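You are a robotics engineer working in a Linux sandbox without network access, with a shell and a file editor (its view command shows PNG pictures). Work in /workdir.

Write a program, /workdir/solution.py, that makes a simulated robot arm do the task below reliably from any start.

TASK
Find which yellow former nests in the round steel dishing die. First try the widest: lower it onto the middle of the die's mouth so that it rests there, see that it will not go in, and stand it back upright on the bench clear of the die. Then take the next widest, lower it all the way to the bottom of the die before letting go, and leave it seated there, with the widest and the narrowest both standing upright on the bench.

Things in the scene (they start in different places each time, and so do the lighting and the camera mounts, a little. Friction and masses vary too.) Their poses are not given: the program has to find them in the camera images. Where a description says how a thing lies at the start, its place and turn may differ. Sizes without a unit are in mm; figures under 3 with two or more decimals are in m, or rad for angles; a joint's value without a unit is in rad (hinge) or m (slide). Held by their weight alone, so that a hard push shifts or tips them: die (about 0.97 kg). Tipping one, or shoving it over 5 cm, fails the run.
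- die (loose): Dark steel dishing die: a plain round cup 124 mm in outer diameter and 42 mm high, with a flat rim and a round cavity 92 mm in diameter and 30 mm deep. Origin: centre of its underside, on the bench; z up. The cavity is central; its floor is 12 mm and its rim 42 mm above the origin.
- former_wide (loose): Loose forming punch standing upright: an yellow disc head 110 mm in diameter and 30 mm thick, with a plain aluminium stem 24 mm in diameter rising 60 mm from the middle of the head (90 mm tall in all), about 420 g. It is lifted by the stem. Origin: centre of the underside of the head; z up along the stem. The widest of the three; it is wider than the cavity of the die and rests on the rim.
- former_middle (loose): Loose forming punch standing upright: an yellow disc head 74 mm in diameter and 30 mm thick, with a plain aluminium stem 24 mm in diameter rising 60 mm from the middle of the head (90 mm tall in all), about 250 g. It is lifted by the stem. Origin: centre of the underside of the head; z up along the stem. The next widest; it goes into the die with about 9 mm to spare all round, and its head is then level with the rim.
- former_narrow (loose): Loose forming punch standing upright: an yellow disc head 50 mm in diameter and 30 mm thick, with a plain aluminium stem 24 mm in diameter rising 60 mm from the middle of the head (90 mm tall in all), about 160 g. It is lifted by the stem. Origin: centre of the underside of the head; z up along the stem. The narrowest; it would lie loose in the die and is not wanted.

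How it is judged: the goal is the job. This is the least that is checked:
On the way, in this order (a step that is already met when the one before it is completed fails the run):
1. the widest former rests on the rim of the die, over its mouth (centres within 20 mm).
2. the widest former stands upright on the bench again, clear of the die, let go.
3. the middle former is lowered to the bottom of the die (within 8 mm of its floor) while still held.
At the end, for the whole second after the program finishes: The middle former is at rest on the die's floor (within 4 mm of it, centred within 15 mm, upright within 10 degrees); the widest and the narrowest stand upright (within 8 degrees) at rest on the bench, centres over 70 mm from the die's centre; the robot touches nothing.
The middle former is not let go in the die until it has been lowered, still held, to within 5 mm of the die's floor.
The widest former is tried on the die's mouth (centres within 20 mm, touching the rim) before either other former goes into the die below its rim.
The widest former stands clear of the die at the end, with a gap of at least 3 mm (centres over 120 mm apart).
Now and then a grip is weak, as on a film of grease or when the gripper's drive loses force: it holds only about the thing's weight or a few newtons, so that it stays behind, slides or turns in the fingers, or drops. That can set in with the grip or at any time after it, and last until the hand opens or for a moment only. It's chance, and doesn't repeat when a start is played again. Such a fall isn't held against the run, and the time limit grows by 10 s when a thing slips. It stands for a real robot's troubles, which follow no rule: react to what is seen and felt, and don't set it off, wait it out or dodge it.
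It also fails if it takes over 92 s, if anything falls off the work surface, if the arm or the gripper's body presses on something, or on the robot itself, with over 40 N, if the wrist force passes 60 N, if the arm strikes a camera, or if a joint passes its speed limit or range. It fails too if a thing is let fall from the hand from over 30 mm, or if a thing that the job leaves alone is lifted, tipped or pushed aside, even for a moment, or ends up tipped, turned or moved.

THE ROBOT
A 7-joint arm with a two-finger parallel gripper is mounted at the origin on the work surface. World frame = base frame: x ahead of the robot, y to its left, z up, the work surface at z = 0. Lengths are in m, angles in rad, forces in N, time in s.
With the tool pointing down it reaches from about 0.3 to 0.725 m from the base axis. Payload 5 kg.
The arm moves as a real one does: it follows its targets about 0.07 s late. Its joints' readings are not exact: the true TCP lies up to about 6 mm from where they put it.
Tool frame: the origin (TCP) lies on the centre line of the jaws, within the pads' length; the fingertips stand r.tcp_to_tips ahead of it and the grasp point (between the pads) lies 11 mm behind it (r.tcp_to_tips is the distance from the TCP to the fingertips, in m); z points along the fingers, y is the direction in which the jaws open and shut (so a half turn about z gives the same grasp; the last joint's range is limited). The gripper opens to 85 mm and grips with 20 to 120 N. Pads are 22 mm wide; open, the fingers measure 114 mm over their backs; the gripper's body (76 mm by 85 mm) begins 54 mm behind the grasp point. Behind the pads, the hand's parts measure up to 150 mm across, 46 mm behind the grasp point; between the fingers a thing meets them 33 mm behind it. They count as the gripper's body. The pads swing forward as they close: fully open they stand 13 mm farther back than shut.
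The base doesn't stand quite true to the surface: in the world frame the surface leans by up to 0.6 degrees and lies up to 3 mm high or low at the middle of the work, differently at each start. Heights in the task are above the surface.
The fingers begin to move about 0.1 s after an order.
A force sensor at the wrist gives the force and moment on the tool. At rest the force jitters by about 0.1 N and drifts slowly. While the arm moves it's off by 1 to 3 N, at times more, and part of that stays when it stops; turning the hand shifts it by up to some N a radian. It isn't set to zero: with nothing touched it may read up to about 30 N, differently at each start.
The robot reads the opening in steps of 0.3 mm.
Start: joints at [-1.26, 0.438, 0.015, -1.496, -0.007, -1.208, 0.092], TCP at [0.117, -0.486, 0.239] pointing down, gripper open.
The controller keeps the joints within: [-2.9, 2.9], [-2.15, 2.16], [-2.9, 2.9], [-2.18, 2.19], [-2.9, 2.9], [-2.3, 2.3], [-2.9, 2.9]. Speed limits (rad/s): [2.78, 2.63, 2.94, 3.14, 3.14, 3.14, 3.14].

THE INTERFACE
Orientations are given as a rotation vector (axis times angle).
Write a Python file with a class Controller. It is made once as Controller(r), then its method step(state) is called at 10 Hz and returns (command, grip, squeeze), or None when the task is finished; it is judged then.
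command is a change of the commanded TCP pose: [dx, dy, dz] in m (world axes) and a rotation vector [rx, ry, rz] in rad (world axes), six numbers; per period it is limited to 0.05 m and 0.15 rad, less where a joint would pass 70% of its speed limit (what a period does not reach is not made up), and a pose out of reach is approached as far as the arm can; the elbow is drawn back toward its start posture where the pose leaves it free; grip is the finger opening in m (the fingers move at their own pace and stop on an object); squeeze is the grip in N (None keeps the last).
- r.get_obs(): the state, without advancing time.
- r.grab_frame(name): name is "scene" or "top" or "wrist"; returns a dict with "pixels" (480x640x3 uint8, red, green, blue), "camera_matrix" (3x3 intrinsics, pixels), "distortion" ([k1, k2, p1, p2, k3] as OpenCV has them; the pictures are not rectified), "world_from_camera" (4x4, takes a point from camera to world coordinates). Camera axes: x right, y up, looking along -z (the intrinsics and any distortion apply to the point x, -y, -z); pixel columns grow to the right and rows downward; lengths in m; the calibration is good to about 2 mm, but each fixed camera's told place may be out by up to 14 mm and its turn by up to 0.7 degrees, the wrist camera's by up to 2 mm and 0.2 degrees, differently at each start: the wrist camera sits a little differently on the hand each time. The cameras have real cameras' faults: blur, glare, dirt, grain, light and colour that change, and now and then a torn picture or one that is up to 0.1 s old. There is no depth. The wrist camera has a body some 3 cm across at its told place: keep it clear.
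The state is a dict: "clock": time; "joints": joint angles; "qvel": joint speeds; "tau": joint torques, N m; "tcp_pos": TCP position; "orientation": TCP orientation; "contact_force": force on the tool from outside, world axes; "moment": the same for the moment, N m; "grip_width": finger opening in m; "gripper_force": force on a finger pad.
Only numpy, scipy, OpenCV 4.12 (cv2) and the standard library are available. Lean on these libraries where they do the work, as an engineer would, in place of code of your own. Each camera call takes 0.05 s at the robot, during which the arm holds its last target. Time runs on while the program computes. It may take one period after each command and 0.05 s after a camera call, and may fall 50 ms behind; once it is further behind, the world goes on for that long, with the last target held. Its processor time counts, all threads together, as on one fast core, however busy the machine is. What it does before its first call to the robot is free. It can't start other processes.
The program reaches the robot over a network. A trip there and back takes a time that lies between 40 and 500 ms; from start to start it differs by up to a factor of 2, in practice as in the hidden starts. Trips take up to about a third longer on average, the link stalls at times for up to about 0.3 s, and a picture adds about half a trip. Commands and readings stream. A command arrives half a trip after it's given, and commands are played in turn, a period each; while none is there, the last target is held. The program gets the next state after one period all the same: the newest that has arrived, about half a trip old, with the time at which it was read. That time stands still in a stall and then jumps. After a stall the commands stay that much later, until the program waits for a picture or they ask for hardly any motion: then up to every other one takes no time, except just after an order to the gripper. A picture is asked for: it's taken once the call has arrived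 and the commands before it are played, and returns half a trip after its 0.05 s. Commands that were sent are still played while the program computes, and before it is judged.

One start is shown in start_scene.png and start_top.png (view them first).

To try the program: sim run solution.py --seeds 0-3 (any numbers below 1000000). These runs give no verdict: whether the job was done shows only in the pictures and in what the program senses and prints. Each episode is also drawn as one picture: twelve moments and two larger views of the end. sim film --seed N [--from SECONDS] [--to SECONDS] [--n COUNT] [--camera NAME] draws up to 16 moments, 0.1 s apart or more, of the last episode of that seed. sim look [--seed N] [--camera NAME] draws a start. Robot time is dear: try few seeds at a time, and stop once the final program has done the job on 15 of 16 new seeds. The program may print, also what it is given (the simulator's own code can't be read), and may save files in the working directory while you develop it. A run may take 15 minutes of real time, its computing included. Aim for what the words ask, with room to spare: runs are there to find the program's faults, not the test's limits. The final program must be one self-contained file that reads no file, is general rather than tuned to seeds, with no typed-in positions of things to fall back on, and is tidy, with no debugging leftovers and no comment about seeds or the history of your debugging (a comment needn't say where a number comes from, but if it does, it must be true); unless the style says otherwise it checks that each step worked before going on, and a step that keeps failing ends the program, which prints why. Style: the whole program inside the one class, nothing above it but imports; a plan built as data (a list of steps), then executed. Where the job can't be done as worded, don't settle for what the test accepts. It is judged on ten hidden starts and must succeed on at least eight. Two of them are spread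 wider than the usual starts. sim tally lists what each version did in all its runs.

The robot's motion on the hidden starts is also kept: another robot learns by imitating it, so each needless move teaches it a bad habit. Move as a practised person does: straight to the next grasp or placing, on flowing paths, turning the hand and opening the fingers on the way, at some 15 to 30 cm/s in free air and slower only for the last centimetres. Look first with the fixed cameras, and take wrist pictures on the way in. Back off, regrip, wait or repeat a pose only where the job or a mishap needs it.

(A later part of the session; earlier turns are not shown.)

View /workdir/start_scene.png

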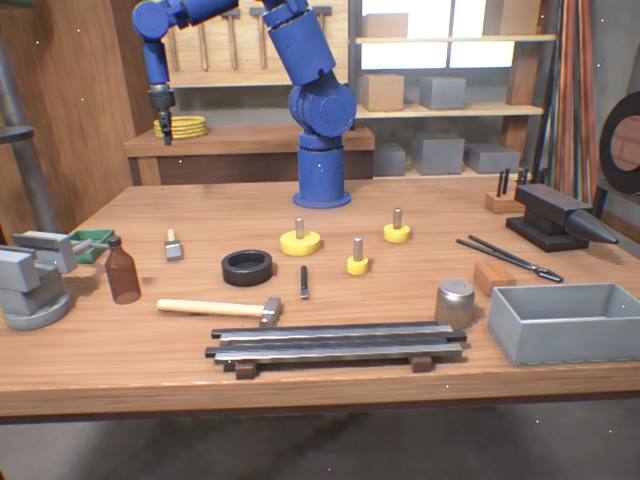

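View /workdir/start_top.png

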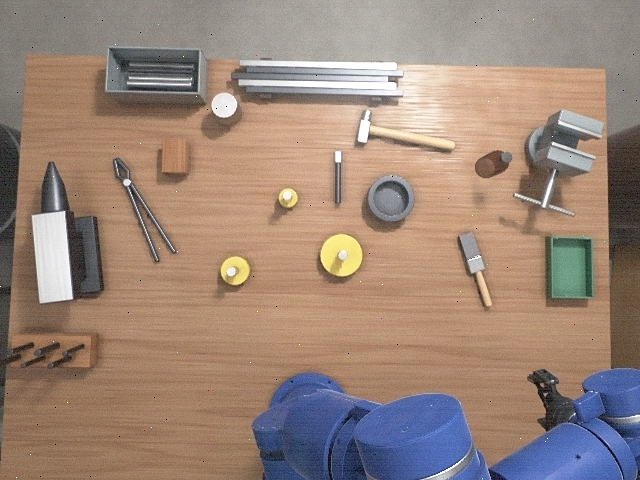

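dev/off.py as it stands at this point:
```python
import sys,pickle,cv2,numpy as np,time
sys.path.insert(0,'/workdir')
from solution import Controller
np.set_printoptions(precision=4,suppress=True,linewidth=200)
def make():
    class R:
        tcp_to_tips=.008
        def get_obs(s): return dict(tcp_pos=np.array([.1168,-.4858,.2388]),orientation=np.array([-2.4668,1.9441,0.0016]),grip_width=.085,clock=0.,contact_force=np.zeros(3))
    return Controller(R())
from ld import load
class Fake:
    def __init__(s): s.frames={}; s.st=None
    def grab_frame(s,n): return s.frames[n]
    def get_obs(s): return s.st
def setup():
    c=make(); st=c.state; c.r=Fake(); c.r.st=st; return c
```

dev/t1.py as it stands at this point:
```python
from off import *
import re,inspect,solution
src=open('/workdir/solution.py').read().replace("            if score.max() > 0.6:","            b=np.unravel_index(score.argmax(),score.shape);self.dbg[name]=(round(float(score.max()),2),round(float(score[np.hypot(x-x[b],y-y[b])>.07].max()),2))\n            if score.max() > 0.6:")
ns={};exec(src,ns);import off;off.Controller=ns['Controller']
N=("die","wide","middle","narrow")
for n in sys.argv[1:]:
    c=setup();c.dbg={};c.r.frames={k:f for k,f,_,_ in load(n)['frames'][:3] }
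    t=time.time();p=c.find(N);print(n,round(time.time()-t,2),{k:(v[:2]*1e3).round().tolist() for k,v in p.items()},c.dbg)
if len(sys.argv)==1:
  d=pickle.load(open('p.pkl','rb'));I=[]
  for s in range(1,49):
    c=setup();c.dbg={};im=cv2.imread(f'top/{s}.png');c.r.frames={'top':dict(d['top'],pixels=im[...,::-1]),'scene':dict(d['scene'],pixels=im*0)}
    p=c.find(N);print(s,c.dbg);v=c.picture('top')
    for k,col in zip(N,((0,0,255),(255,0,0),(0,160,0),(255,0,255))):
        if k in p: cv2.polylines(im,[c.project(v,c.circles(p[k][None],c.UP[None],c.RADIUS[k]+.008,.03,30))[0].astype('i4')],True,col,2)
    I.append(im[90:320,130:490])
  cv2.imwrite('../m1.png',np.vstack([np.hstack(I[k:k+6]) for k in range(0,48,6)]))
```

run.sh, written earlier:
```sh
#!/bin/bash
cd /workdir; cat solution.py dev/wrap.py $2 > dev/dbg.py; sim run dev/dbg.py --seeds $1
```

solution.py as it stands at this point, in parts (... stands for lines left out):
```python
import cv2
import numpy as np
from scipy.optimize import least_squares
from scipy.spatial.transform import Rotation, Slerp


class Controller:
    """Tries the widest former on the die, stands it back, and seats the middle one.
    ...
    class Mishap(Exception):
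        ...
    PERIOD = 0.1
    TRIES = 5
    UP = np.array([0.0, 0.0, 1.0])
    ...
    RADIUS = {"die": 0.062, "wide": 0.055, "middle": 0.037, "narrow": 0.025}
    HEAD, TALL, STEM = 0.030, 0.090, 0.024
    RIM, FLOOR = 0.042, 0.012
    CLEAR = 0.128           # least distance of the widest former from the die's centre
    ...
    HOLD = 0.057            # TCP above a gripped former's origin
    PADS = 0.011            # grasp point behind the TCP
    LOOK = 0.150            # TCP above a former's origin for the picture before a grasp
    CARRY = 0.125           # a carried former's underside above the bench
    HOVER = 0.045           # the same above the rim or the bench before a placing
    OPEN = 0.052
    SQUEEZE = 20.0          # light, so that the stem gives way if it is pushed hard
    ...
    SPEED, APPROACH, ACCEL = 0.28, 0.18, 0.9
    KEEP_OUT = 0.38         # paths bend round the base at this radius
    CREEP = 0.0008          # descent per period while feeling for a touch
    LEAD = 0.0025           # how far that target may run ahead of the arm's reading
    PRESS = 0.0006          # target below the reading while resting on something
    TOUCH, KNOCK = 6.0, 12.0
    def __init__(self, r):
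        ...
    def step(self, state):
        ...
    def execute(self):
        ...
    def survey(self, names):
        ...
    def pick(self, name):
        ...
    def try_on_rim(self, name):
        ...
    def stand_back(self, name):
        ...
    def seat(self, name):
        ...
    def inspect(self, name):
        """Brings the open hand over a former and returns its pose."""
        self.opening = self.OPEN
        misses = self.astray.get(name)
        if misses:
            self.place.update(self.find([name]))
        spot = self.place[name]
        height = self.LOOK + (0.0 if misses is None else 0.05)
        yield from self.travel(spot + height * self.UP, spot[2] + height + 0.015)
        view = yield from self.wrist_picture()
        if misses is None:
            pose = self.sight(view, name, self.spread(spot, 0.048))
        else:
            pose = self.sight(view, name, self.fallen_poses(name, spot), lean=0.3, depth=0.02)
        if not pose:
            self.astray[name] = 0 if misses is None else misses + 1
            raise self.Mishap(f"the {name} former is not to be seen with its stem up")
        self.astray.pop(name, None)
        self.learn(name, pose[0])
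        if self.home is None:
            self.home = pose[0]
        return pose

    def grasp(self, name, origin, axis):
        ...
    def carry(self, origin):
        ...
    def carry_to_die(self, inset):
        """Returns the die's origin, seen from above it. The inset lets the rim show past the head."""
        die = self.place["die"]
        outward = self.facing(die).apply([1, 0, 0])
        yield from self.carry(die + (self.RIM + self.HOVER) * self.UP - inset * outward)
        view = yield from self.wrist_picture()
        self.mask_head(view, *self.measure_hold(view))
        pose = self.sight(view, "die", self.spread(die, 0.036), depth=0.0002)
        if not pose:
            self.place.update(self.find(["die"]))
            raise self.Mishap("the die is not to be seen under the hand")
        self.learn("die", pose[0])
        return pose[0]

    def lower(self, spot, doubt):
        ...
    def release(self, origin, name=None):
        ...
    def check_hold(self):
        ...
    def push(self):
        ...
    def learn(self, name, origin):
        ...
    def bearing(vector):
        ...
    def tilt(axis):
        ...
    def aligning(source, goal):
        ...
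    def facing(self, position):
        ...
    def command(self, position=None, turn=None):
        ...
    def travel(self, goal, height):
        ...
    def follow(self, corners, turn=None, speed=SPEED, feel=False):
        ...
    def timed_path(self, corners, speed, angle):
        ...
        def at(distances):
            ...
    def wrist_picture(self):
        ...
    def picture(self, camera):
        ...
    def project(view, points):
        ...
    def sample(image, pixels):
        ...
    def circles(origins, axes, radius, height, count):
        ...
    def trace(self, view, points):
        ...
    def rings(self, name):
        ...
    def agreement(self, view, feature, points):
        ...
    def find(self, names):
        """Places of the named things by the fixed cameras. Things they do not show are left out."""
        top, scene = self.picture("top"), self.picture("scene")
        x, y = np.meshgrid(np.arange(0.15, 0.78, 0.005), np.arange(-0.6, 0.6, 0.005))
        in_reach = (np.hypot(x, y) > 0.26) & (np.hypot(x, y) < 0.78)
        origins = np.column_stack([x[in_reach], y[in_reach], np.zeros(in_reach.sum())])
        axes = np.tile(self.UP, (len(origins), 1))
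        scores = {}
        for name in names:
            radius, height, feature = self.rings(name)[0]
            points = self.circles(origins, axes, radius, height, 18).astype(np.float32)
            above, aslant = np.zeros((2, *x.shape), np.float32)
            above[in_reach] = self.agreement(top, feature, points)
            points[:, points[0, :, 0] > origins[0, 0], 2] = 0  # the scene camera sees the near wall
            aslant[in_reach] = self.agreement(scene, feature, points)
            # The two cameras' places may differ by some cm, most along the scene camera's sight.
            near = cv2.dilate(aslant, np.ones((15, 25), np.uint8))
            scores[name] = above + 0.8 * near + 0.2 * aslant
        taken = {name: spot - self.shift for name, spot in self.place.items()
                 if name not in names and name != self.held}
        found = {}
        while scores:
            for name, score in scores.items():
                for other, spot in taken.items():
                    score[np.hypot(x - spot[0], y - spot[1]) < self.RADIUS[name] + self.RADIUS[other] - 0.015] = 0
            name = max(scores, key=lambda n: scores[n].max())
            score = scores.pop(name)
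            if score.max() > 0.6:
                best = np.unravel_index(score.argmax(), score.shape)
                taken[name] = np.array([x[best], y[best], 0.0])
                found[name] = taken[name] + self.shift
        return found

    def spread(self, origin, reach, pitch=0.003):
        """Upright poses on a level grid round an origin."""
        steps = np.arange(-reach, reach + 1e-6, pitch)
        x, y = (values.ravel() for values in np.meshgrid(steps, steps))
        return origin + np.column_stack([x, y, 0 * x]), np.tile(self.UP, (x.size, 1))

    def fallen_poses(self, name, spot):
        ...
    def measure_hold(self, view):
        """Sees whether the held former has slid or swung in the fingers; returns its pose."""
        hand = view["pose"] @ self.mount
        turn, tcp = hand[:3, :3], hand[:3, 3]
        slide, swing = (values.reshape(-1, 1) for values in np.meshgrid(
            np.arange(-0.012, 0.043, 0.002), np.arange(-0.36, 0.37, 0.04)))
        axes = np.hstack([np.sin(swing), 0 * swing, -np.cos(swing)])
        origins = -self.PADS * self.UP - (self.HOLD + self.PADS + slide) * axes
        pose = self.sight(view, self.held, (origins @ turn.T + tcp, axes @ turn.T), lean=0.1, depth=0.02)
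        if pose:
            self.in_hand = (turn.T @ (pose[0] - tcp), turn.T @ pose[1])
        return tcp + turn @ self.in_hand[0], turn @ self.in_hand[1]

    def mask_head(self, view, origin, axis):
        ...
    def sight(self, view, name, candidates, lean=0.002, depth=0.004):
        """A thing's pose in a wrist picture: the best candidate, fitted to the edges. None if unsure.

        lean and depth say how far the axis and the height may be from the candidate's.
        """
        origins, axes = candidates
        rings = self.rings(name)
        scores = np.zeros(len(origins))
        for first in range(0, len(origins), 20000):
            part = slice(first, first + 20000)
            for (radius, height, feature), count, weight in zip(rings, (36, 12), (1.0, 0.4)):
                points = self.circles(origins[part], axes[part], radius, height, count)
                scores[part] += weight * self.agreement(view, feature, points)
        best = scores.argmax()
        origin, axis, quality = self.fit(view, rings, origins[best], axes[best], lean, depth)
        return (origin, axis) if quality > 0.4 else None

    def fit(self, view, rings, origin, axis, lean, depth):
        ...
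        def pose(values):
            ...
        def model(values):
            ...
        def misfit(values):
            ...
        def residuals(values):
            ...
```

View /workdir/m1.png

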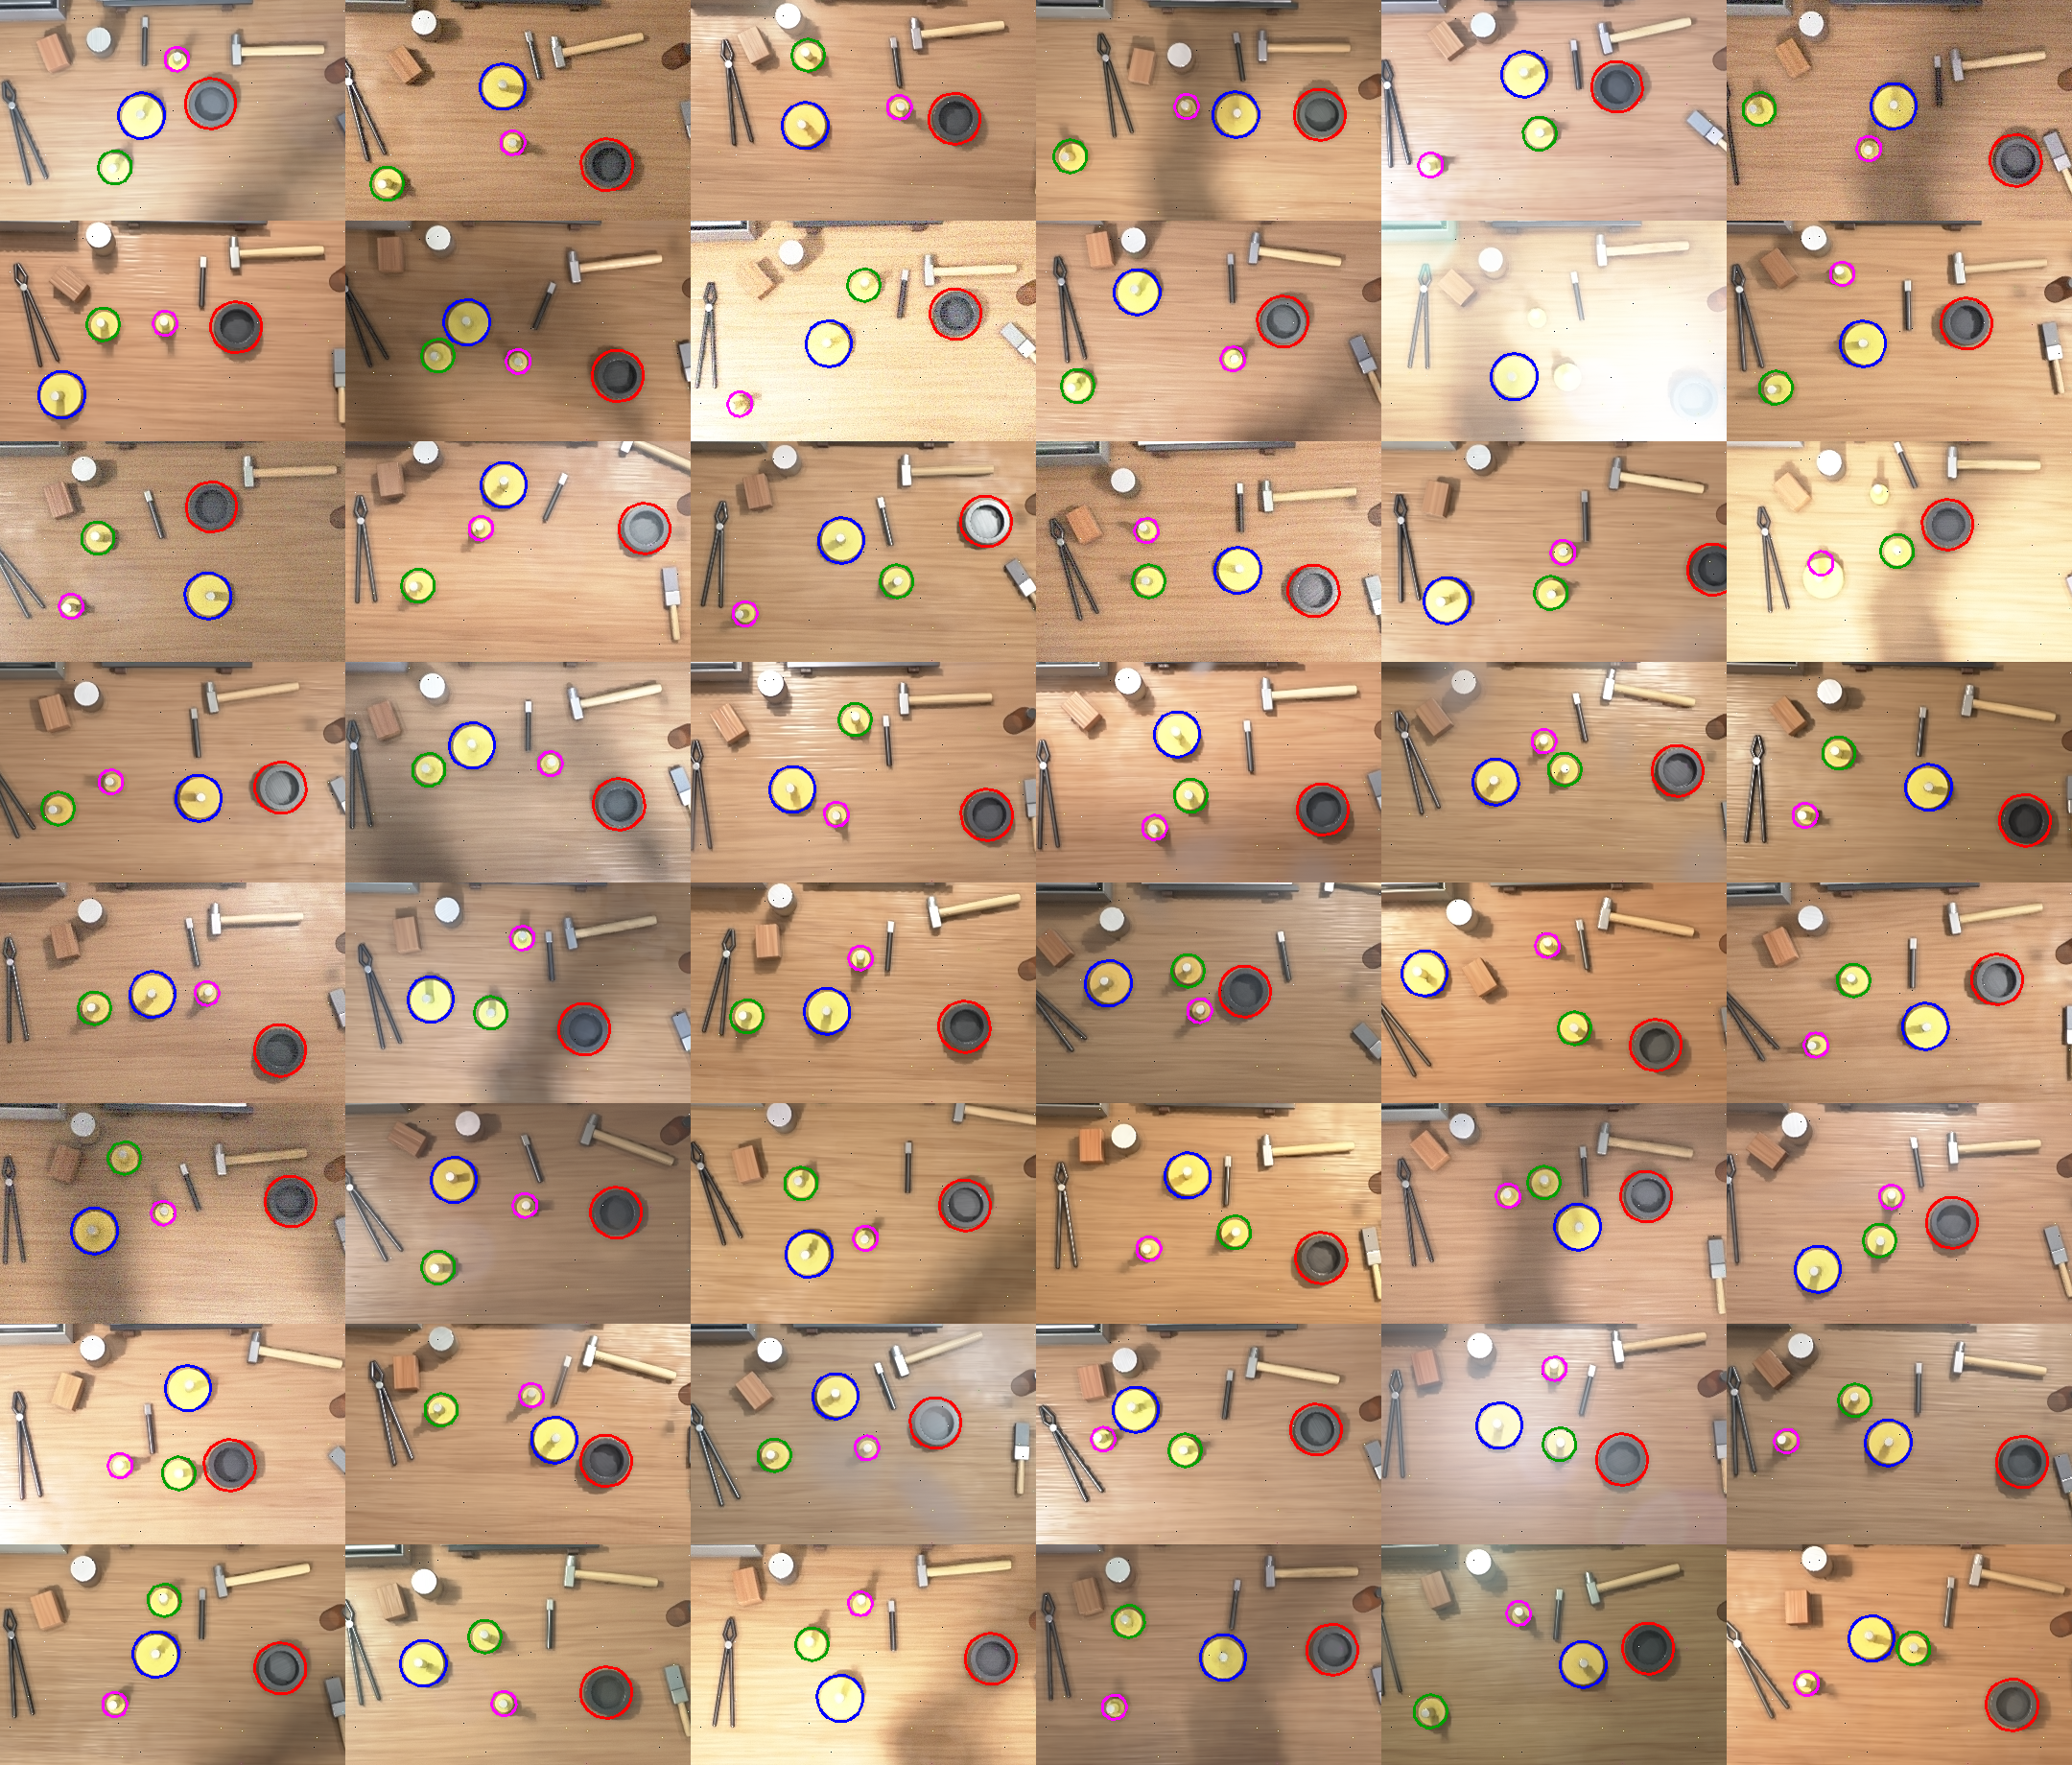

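```bash
cd /workdir/dev; cat > t3.py <<'E'
from off import *
rows=[]
for n,P in ((1,dict(die=(.355,-.38),wide=(.41,.125),middle=(.41,-.015))),(2,dict(die=(.61,-.105),wide=(.455,.234),middle=(.53,.03)))):
    c=setup();c.r.frames={k:f for k,f,_,_ in load(n)['frames'][:3] }
    for cam in('top','scene'):
        v=c.picture(cam);f=c.r.frames[cam];im=cv2.undistort(f['pixels'],f['camera_matrix'],f['distortion'])[...,::-1].copy()
        ims=[im]+[cv2.cvtColor(np.clip(128+v[k]*900,0,255).astype('u1'),8) for k in('yellow','steel')]
        ims=[cv2.resize(a,None,fx=2,fy=2) for a in ims]
        for k,p in P.items():
            o=np.array([[*p,0.]]);r,h,ft=c.rings(k)[0];pts=c.circles(o,c.UP[None],r,h,18)
            if cam=='scene':pts[:,pts[0,:,0]>o[0,0],2]=0
            print(n,cam,k,c.agreement(v,ft,pts))
            for q in c.project(v,pts)[0]:
                for a in ims: cv2.circle(a,tuple((q*2+.5).astype(int).tolist()),1,(0,0,255),-1)
        rows.append(np.hstack([a[300:640,280:1000] for a in ims]))
cv2.imwrite('../m1.png',np.vstack(rows))
E
python3 t3.py
```

View /workdir/m1.png

```text
1 top die [0.0558]
1 top wide [0.7489]
1 top middle [0.1663]
1 scene die [0.7486]
1 scene wide [0.8033]
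1 scene middle [0.5793]
2 top die [0.8814]
2 top wide [0.3018]
2 top middle [0.8954]
2 scene die [0.6842]
2 scene wide [0.6796]
2 scene middle [0.6365]
```

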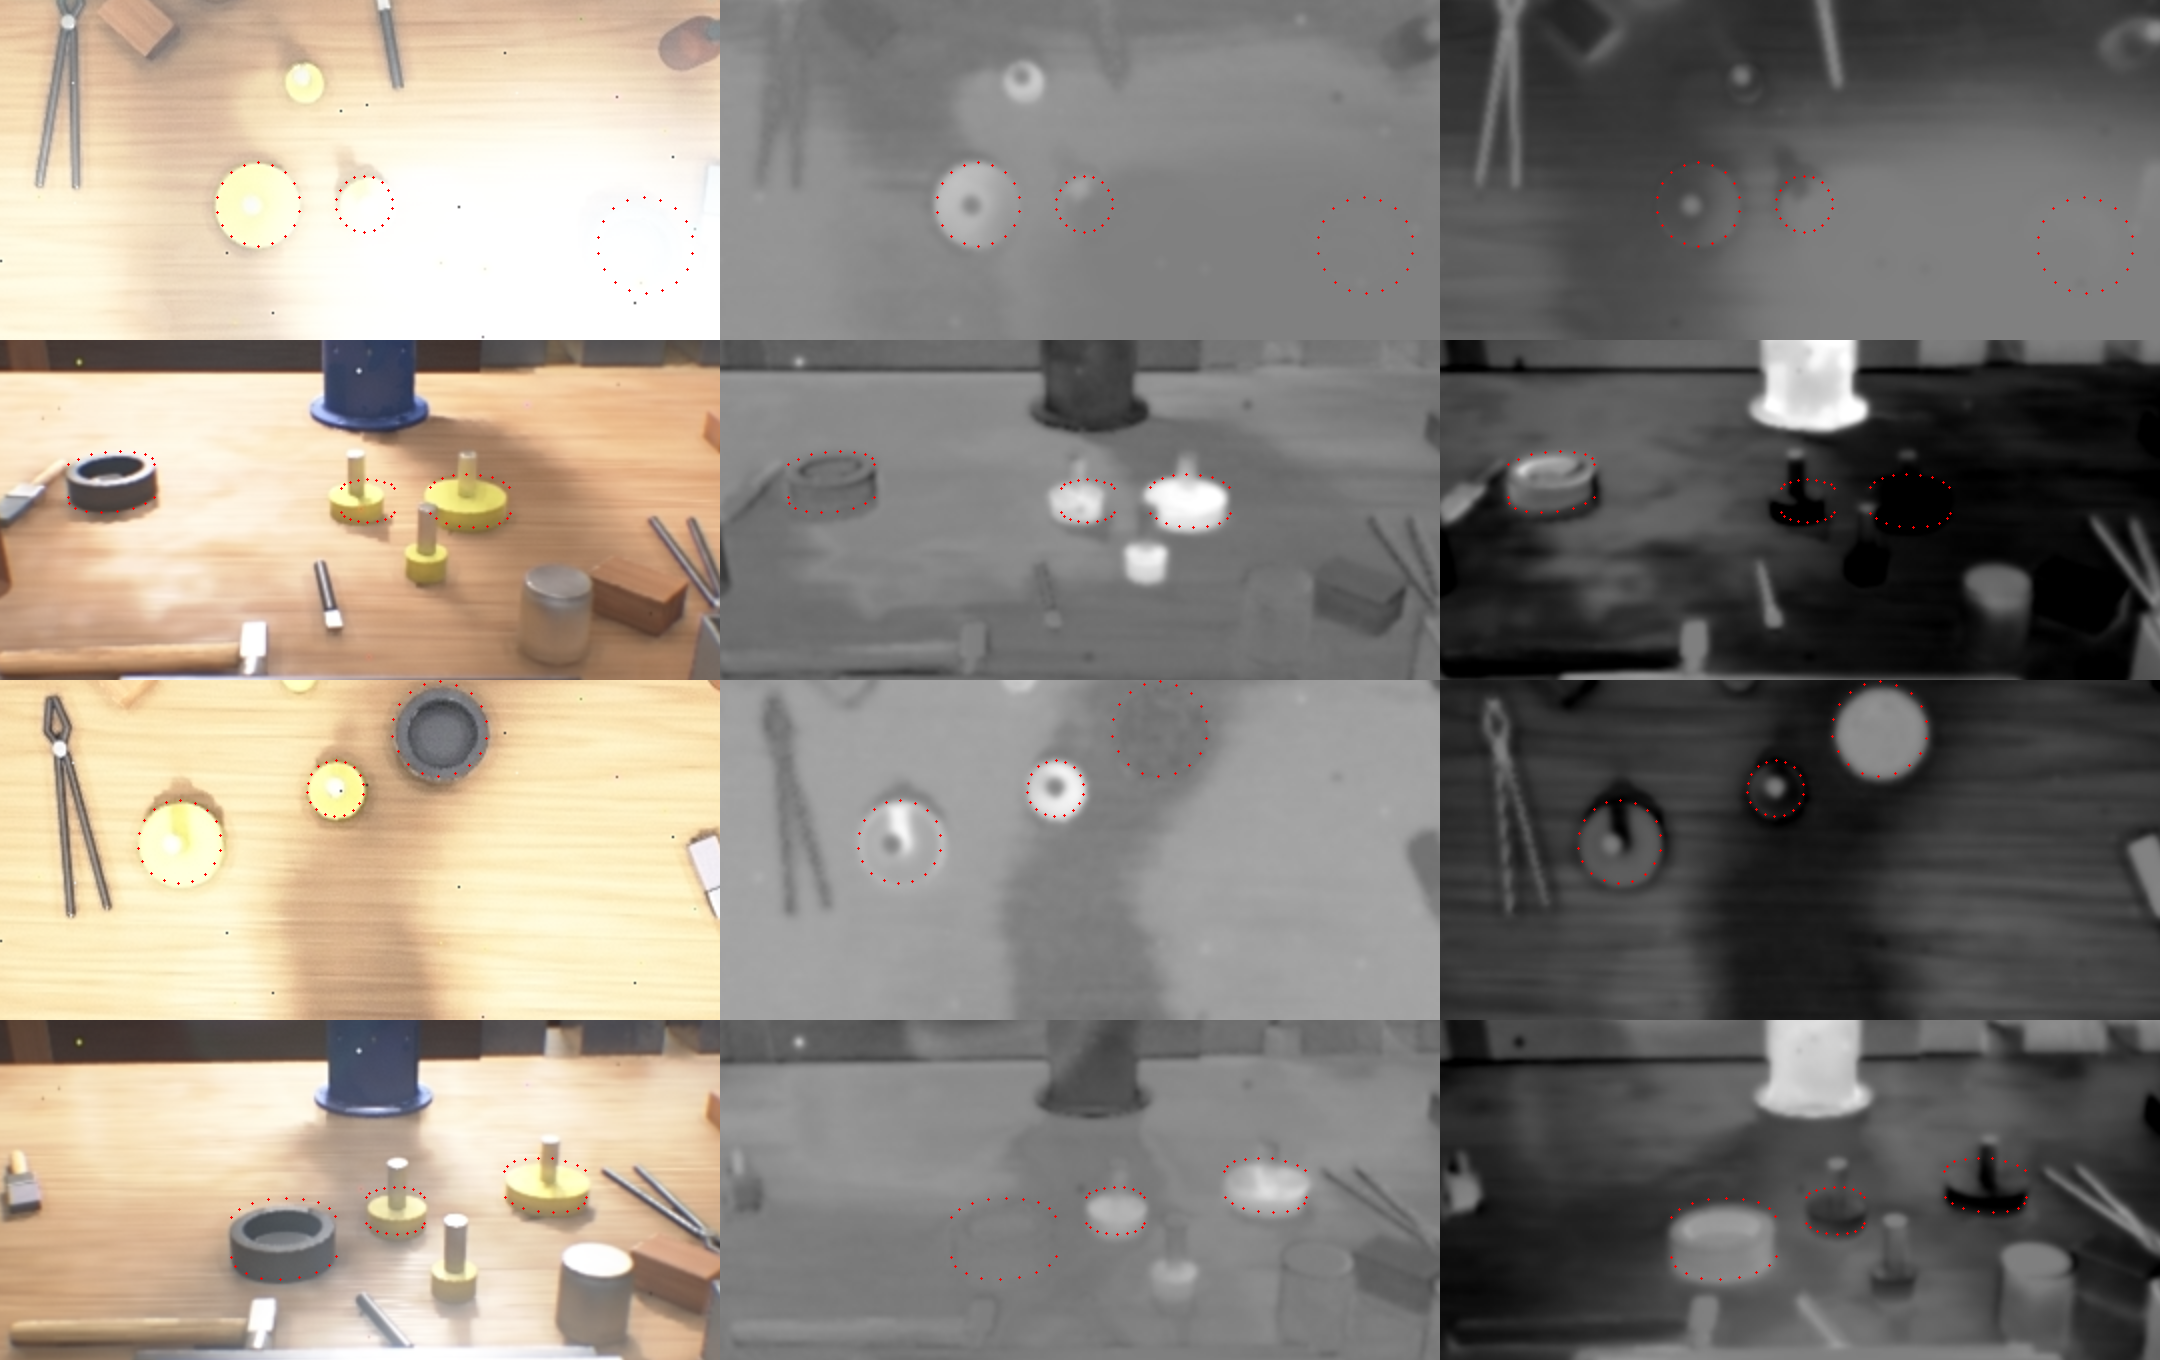

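```bash
cd /workdir; python3 - <<'E'
s=open('solution.py').read()
a=s.index('        scores = {}\n        for name in names:'); b=s.index('    def spread(')
s=s[:a]+'''        options = []
        for name in names:
            radius, height, feature = self.rings(name)[0]
            points = self.circles(origins, axes, radius, height, 18).astype(np.float32)
            above, aslant, glare = np.zeros((3, *x.shape), np.float32)
            above[in_reach] = self.agreement(top, feature, points).clip(0) ** 2
            glare[in_reach] = self.sample(top["glare"], self.project(top, points[:, ::3])).mean(axis=1)
            points[:, points[0, :, 0] > origins[0, 0], 2] = 0  # the scene camera sees the near wall
            aslant[in_reach] = self.agreement(scene, feature, points).clip(0) ** 2
            # The cameras' places may differ by some cm, most along the scene camera's line of sight.
            # Where the top picture is burnt out, the scene camera stands in for it.
            near = cv2.dilate(aslant, np.ones((15, 25), np.uint8))
            score = np.maximum(above, 0.8 * glare * aslant) + 0.8 * near + 0.1 * aslant
            for other in self.place.keys() - {*names, self.held}:
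                spot = self.place[other] - self.shift
                score[np.hypot(x - spot[0], y - spot[1]) < self.RADIUS[other]] = 0
            options.append([(0.0, name, None)])
            while len(options[-1]) < 5 and score.max() > 0.5:
                best = np.unravel_index(score.argmax(), score.shape)
                options[-1].append((score[best], name, np.array([x[best], y[best], 0.0]) + self.shift))
                score[np.hypot(x - x[best], y - y[best]) < 0.06] = 0

        def apart(choice):
            things = [(name, spot) for _, name, spot in choice if spot is not None]
            return all(np.linalg.norm(p - q) > self.RADIUS[a] + self.RADIUS[b] - 0.02
                       for (a, p), (b, q) in itertools.combinations(things, 2))

        ranked = sorted(itertools.product(*options), key=lambda choice: -sum(option[0] for option in choice))
        return {name: spot for _, name, spot in next(filter(apart, ranked)) if spot is not None}

'''+s[b:]
s=s.replace('import cv2\n','import itertools\n\nimport cv2\n',1)
s=s.replace('''            "usable":''','''            "glare": np.clip((green - 215) / 25, 0, 1),
            "usable":''')
s=s.replace('''        if not pose:
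            self.place.update(self.find(["die"]))
            raise self.Mishap("the die is not to be seen under the hand")
''','''        if not pose:
            yield from self.carry(die + self.CARRY * self.UP - 0.04 * outward)
            view = yield from self.wrist_picture()
            self.mask_head(view, *self.measure_hold(view))
            pose = self.sight(view, "die", self.spread(die, 0.09), depth=0.0002)
            self.place.update({"die": pose[0]} if pose else self.find(["die"]))
            raise self.Mishap("the die was not under the hand")
''')
open('solution.py','w').write(s)
E
cd dev; sed -i 's/^src=.*/src=open("\/workdir\/solution.py").read().replace("        def apart(","        self.dbg={o[0][1]:[round(float(q[0]),2) for q in o[1:3]] for o in options}\\n        def apart(")/' t1.py; python3 t1.py 0 1 2; python3 t1.py | awk 'NR%6==0'
cat > t4.py <<'E'
from off import *
from scipy.spatial.transform import Rotation as R
d=pickle.load(open('p.pkl','rb'));c=setup()
T=np.eye(4);T[:3,:3]=c.turn.as_matrix();T[:3,3]=c.target;c.mount=np.linalg.inv(d['wrist']['world_from_camera'])@T
W=[f for k,f,_,_ in load(0)['frames'] if k=='wrist']
of=c.fit
def fit(*a):
    r=of(*a);print('   fit',a[2],a[3],'->',*r);return r
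c.fit=fit
def V(i): c.r.frames={'wrist':W[i]};return c.picture('wrist')
c.place={'die':np.array([.559,-.109,0])}
for i,n,p in((0,'wide',(.525,.105,0)),(3,'middle',(.39,.16,0)),(5,'middle',(.559,-.109,.012))):
    t=time.time();v=V(i);print(n);c.sight(v,n,c.spread(np.array(p),.048));print(time.time()-t)
    t=time.time();c.sight(v,n,c.fallen_poses(n,np.array(p)),lean=.3,depth=.02);print(time.time()-t)
for i,n in((1,'wide'),(2,'wide'),(4,'middle')):
    t=time.time();v=V(i);c.held=n;c.in_hand=(c.HOLD*c.UP,-c.UP);c.mask_head(v,*c.measure_hold(v));print(n,c.in_hand)
    c.sight(v,'die',c.spread(c.place['die'],.036),depth=.0002);print(time.time()-t)
E
python3 t4.py
```

```text
0 0.19 {'die': [555.0, -85.0], 'wide': [525.0, 105.0], 'middle': [385.0, 180.0], 'narrow': [680.0, 5.0]} {'die': [1.4, 0.61], 'wide': [1.13], 'middle': [1.16, 0.63], 'narrow': [1.15, 0.87]}
1 0.16 {'die': [345.0, -385.0], 'wide': [410.0, 125.0], 'middle': [420.0, -30.0], 'narrow': [575.0, 65.0]} {'die': [0.96, 0.58], 'wide': [1.22, 0.66], 'middle': [1.18, 1.0], 'narrow': [1.33, 1.03]}
2 0.18 {'die': [605.0, -105.0], 'wide': [450.0, 235.0], 'middle': [530.0, 30.0], 'narrow': [690.0, 85.0]} {'die': [1.4, 0.56], 'wide': [0.74, 0.57], 'middle': [1.3, 0.94], 'narrow': [0.85, 0.8]}
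6 {'die': [0.84], 'wide': [0.83], 'middle': [0.79], 'narrow': [0.79]}
12 {'die': [0.84], 'wide': [0.85], 'middle': [0.8], 'narrow': [0.68]}
18 {'die': [0.83], 'wide': [], 'middle': [0.81], 'narrow': []}
24 {'die': [0.82], 'wide': [0.84], 'middle': [0.81], 'narrow': [0.63]}
30 {'die': [0.85], 'wide': [0.84], 'middle': [0.84], 'narrow': [0.67]}
36 {'die': [0.81], 'wide': [0.84], 'middle': [0.85], 'narrow': [0.79]}
42 {'die': [0.81], 'wide': [0.84], 'middle': [0.81], 'narrow': [0.53]}
48 {'die': [0.83], 'wide': [0.86], 'middle': [0.85], 'narrow': [0.71]}
wide
   fit [0.534 0.081 0.   ] [0. 0. 1.] -> [ 0.5345  0.0808 -0.0011] [0.0001 0.     1.    ] 0.9861111111111112
0.028480052947998047
   fit [0.537 0.081 0.   ] [0. 0. 1.] -> [ 0.5345  0.0808 -0.0012] [0.0018 0.0011 1.    ] 0.9861111111111112
0.13733506202697754
middle
   fit [0.396 0.157 0.   ] [0. 0. 1.] -> [ 0.3948  0.1562 -0.002 ] [0.     0.0006 1.    ] 0.8611111111111112
0.020480632781982422
   fit [0.394 0.156 0.   ] [0. 0. 1.] -> [ 0.3947  0.1561 -0.0021] [0.0001 0.0046 1.    ] 0.8611111111111112
0.10765790939331055
middle
   fit [ 0.565 -0.115  0.012] [0. 0. 1.] -> [ 0.564  -0.1137  0.0116] [0.0012 0.0007 1.    ] 0.9305555555555556
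0.02323603630065918
   fit [ 0.563 -0.113  0.012] [0. 0. 1.] -> [ 0.5637 -0.1139  0.0115] [0.0075 0.0109 0.9999] 0.9305555555555556
0.10524797439575195
   fit [ 0.5675 -0.1126  0.0784] [-0.0787  0.0149  0.9968] -> [ 0.565  -0.1111  0.0764] [0.009  0.0132 0.9999] 0.7361111111111112
wide (array([ 0.0025, -0.0009,  0.0568]), array([ 0.0065, -0.0152, -0.9999]))
   fit [ 0.562 -0.109  0.   ] [0. 0. 1.] -> [ 0.5613 -0.1103 -0.    ] [ 0.0001 -0.0001  1.    ] 1.0
0.03517580032348633
   fit [0.5378 0.0793 0.0293] [-0.0792 -0.0108  0.9968] -> [0.5344 0.08   0.0329] [-0.0008  0.0044  1.    ] 0.7638888888888888
wide (array([ 0.0025, -0.0012,  0.0571]), array([-0.0001, -0.0035, -1.    ]))
   fit [ 0.577 -0.091  0.   ] [0. 0. 1.] -> [ 0.5763 -0.0903 -0.    ] [-0.0001  0.      1.    ] 0.4166666666666667
0.045343875885009766
   fit [ 0.5766 -0.1117  0.0833] [-0.2318  0.0447  0.9717] -> [ 0.5744 -0.1077  0.0839] [-0.1683 -0.0359  0.9851] 0.3472222222222222
middle (array([0.   , 0.   , 0.057]), array([-0., -0., -1.]))
   fit [ 0.562 -0.112  0.   ] [0. 0. 1.] -> [ 0.5613 -0.1102 -0.0001] [-0.     -0.0003  1.    ] 0.7446808510638298
0.03939557075500488
```

```bash
cd /workdir; python3 - <<'E'
s=open('solution.py').read()
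s=s.replace('''        slide, swing = (values.reshape(-1, 1) for values in np.meshgrid(
            np.arange(-0.012, 0.043, 0.002), np.arange(-0.36, 0.37, 0.04)))
        axes = np.hstack([np.sin(swing), 0 * swing, -np.cos(swing)])
        origins = -self.PADS * self.UP - (self.HOLD + self.PADS + slide) * axes
''','''        slide, swing, x, y = (values.reshape(-1, 1) for values in np.meshgrid(
            np.arange(-0.012, 0.043, 0.003), np.linspace(-0.36, 0.36, 13),
            np.linspace(-0.006, 0.006, 5), (-0.002, 0.0, 0.002)))
        axes = np.hstack([np.sin(swing), 0 * swing, -np.cos(swing)])
        origins = np.hstack([x, y, 0 * x - self.PADS]) - (self.HOLD + self.PADS + slide) * axes
''')
s=s.replace('if quality > 0.4 else','if quality > (0.55 if name == "die" else 0.4) else')
open('solution.py','w').write(s)
E
cat >> dev/wrap.py <<'E'
    def fit(s,view,rings,o,a,lean,depth):
        r=super().fit(view,rings,o,a,lean,depth)
        print(f"  {s.state['clock']:.1f} fit R{rings[0][0]*1e3:.0f}",(r[0]*1e3).round(1),r[1][:2].round(3),f"q{r[2]:.2f}"); return r
    def measure_hold(s,v):
        r=super().measure_hold(v); print('    hold',(s.in_hand[0]*1e3).round(1),s.in_hand[1][:2].round(3)); return r
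    def learn(s,n,o):
        print('    off',n,((o-s.place[n])*1e3).round(1)); super().learn(n,o)
    def lower(s,spot,doubt):
        t=s.state['clock']; r=yield from super().lower(spot,doubt)
        print(f"    lower {s.state['clock']-t:.1f}s doubt {doubt*1e3:.1f}",((r-spot)*1e3).round(1)); return r
E
(cd dev; python3 t4.py | tail -4); dev/run.sh 2-3; dev/run.sh 11
```

```text
   fit [ 0.5678 -0.108   0.0991] [-0.0572  0.0111  0.9983] -> [ 0.5666 -0.1088  0.1047] [0.0046 0.0125 0.9999] 0.75
middle (array([ 0.0086, -0.001 ,  0.0453]), array([ 0.0005, -0.0131, -0.9999]))
   fit [ 0.562 -0.112  0.   ] [0. 0. 1.] -> [ 0.5613 -0.1102 -0.0001] [-0.     -0.0003  1.    ] 0.7954545454545454
0.04852604866027832
seed 2: ran (29.86 s, 0.23 s of it while the program computed)
  peaks (forces smoothed over 0.04 s; joint_speed as a share of its limit): {'wrist_N': 49.76, 'joint_speed': 0.26}
  printed:
    log 3
      4.5 fit R55 [606.2  32.2  -3.1] [-0.  0.] q0.97
        off wide [-13.8 -12.8  -3.1]
      8.7 fit R55 [ 388.9 -258.4   86.1] [0.001 0.012] q0.72
        hold [ 2.7  0.4 56. ] [-0.004 -0.009]
      8.7 fit R62 [ 394.2 -256.9   -3.1] [0. 0.] q1.00
        off die [-2.   5.9 -0. ]
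        lower 2.9s doubt 6.3 [ 0.   0.  -1.2]
    The wide former rests on the rim and will not go in.
      14.7 fit R55 [606.2  30.7  43. ] [-0.008  0.007] q0.74
        hold [ 2.9  0.3 55.9] [-0.006 -0.006]
        lower 1.7s doubt 3.0 [0.  0.  0.7]
      19.6 fit R37 [342.6 340.1  -2.4] [-0.002 -0.001] q0.88
        off middle [ 6.4 -2.1  0.7]
      24.7 fit R37 [ 397.5 -255.2   82.8] [-0.015  0.013] q0.65
        hold [ 2.7  0.1 55.9] [-0.023 -0.006]
      24.7 fit R62 [ 394.3 -256.8   -4.4] [-0.  0.] q1.00
        off die [ 0.1  0.  -0.1]
        lower 2.1s doubt 4.0 [ 0.   0.  -0.7]
      28.5 fit R37 [ 393.2 -257.     4.6] [-0.001  0.002] q0.89
    Done: the middle former nests in the die.
seed 3: ran (28.9 s, 0.18 s of it while the program computed)
  peaks (forces smoothed over 0.04 s; joint_speed as a share of its limit): {'wrist_N': 31.5, 'joint_speed': 0.38}
  printed:
    log 4
      4.5 fit R55 [483.9 179.9  -2.7] [-0.001 -0.   ] q0.97
        off wide [-1.1  4.9 -2.7]
      8.9 fit R55 [ 500.2 -225.9   83.4] [-0.011  0.007] q0.76
        hold [ 2.9  0.  57.6] [-0.014 -0.003]
      8.9 fit R62 [ 506.8 -230.7   -2.8] [ 0. -0.] q0.97
        off die [-2.1 -0.6 -0. ]
        lower 2.6s doubt 6.9 [ 0.   0.  -0.9]
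    The wide former rests on the rim and will not go in.
      14.7 fit R55 [485.5 177.1  45.4] [-0.016  0.001] q0.71
        hold [ 2.8  0.3 57.6] [-0.011 -0.003]
        lower 1.9s doubt 3.0 [ 0.   0.  -0.2]
      19.1 fit R37 [675.2 175.1  -1.9] [-0.002  0.001] q0.86
        off middle [ 1.3 -4.8  0.8]
      23.6 fit R37 [ 504.8 -233.4   82.1] [-0.008  0.012] q0.67
        hold [ 0.6  0.1 57. ] [-0.015 -0.004]
      23.6 fit R62 [ 506.7 -230.9   -3.9] [0. 0.] q0.83
        off die [-0.1 -0.2 -0.1]
        lower 2.4s doubt 4.0 [ 0.   0.  -0.5]
      27.6 fit R37 [ 507.1 -232.1    9.1] [-0.008  0.005] q0.85
    Done: the middle former nests in the die.
seed 2 drawn, picture: /workdir/pics/film_7_2.png
seed 3 drawn, picture: /workdir/pics/film_7_3.png
2 run
seed 11: ran (31.44 s, 0.38 s of it while the program computed)
  peaks (forces smoothed over 0.04 s; joint_speed as a share of its limit): {'wrist_N': 49.02, 'joint_speed': 0.23}
  printed:
    log 5
      4.5 fit R55 [425.  122.2  -5.3] [-0.  0.] q1.00
        off wide [15.  -2.8 -5.3]
      9.2 fit R55 [ 354.6 -378.9   80.4] [0.008 0.011] q0.81
        hold [ 2.5  1.4 57.6] [-0.004 -0.017]
      9.2 fit R62 [ 351.  -369.8   -5.3] [0. 0.] q0.00
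      10.5 fit R55 [ 333.7 -359.3  123.8] [0.009 0.009] q0.79
        hold [ 2.2  1.3 57.5] [ 0.006 -0.013]
      10.5 fit R62 [ 352.6 -367.8   -5.3] [0. 0.] q1.00
    10.5 s, try_on_rim: the die was not under the hand
      11.6 fit R55 [ 343.6 -359.2   79.5] [0.011 0.008] q0.79
        hold [ 2.5  1.3 57.6] [-0.002 -0.013]
      11.6 fit R62 [ 352.8 -367.6   -5.4] [ 0. -0.] q1.00
        off die [ 0.2  0.3 -0. ]
        lower 3.0s doubt 7.9 [0.  0.  1.2]
    The wide former rests on the rim and will not go in.
      18.3 fit R55 [424.4 119.8  41.2] [-0.01   0.009] q0.76
        hold [ 2.4  1.1 57. ] [-0.007 -0.008]
        lower 1.8s doubt 3.0 [0.  0.  0.1]
      22.4 fit R37 [419.9 -24.8  -5.7] [-0.001  0.002] q0.88
        off middle [-5.1 -2.  -0.4]
      26.6 fit R37 [ 355.2 -366.4   81.8] [-0.01   0.021] q0.78
        hold [ 1.5  1.3 57.3] [-0.023 -0.012]
      26.6 fit R62 [ 352.9 -367.6   -4.3] [-0.  0.] q0.91
        off die [ 0.  -0.  -0.1]
        lower 1.9s doubt 4.0 [ 0.   0.  -0.5]
      30.1 fit R37 [ 352.1 -368.8   10.4] [0.003 0.011] q0.83
    Done: the middle former nests in the die.
seed 11 drawn, picture: /workdir/pics/film_8_11.png
1 run
```

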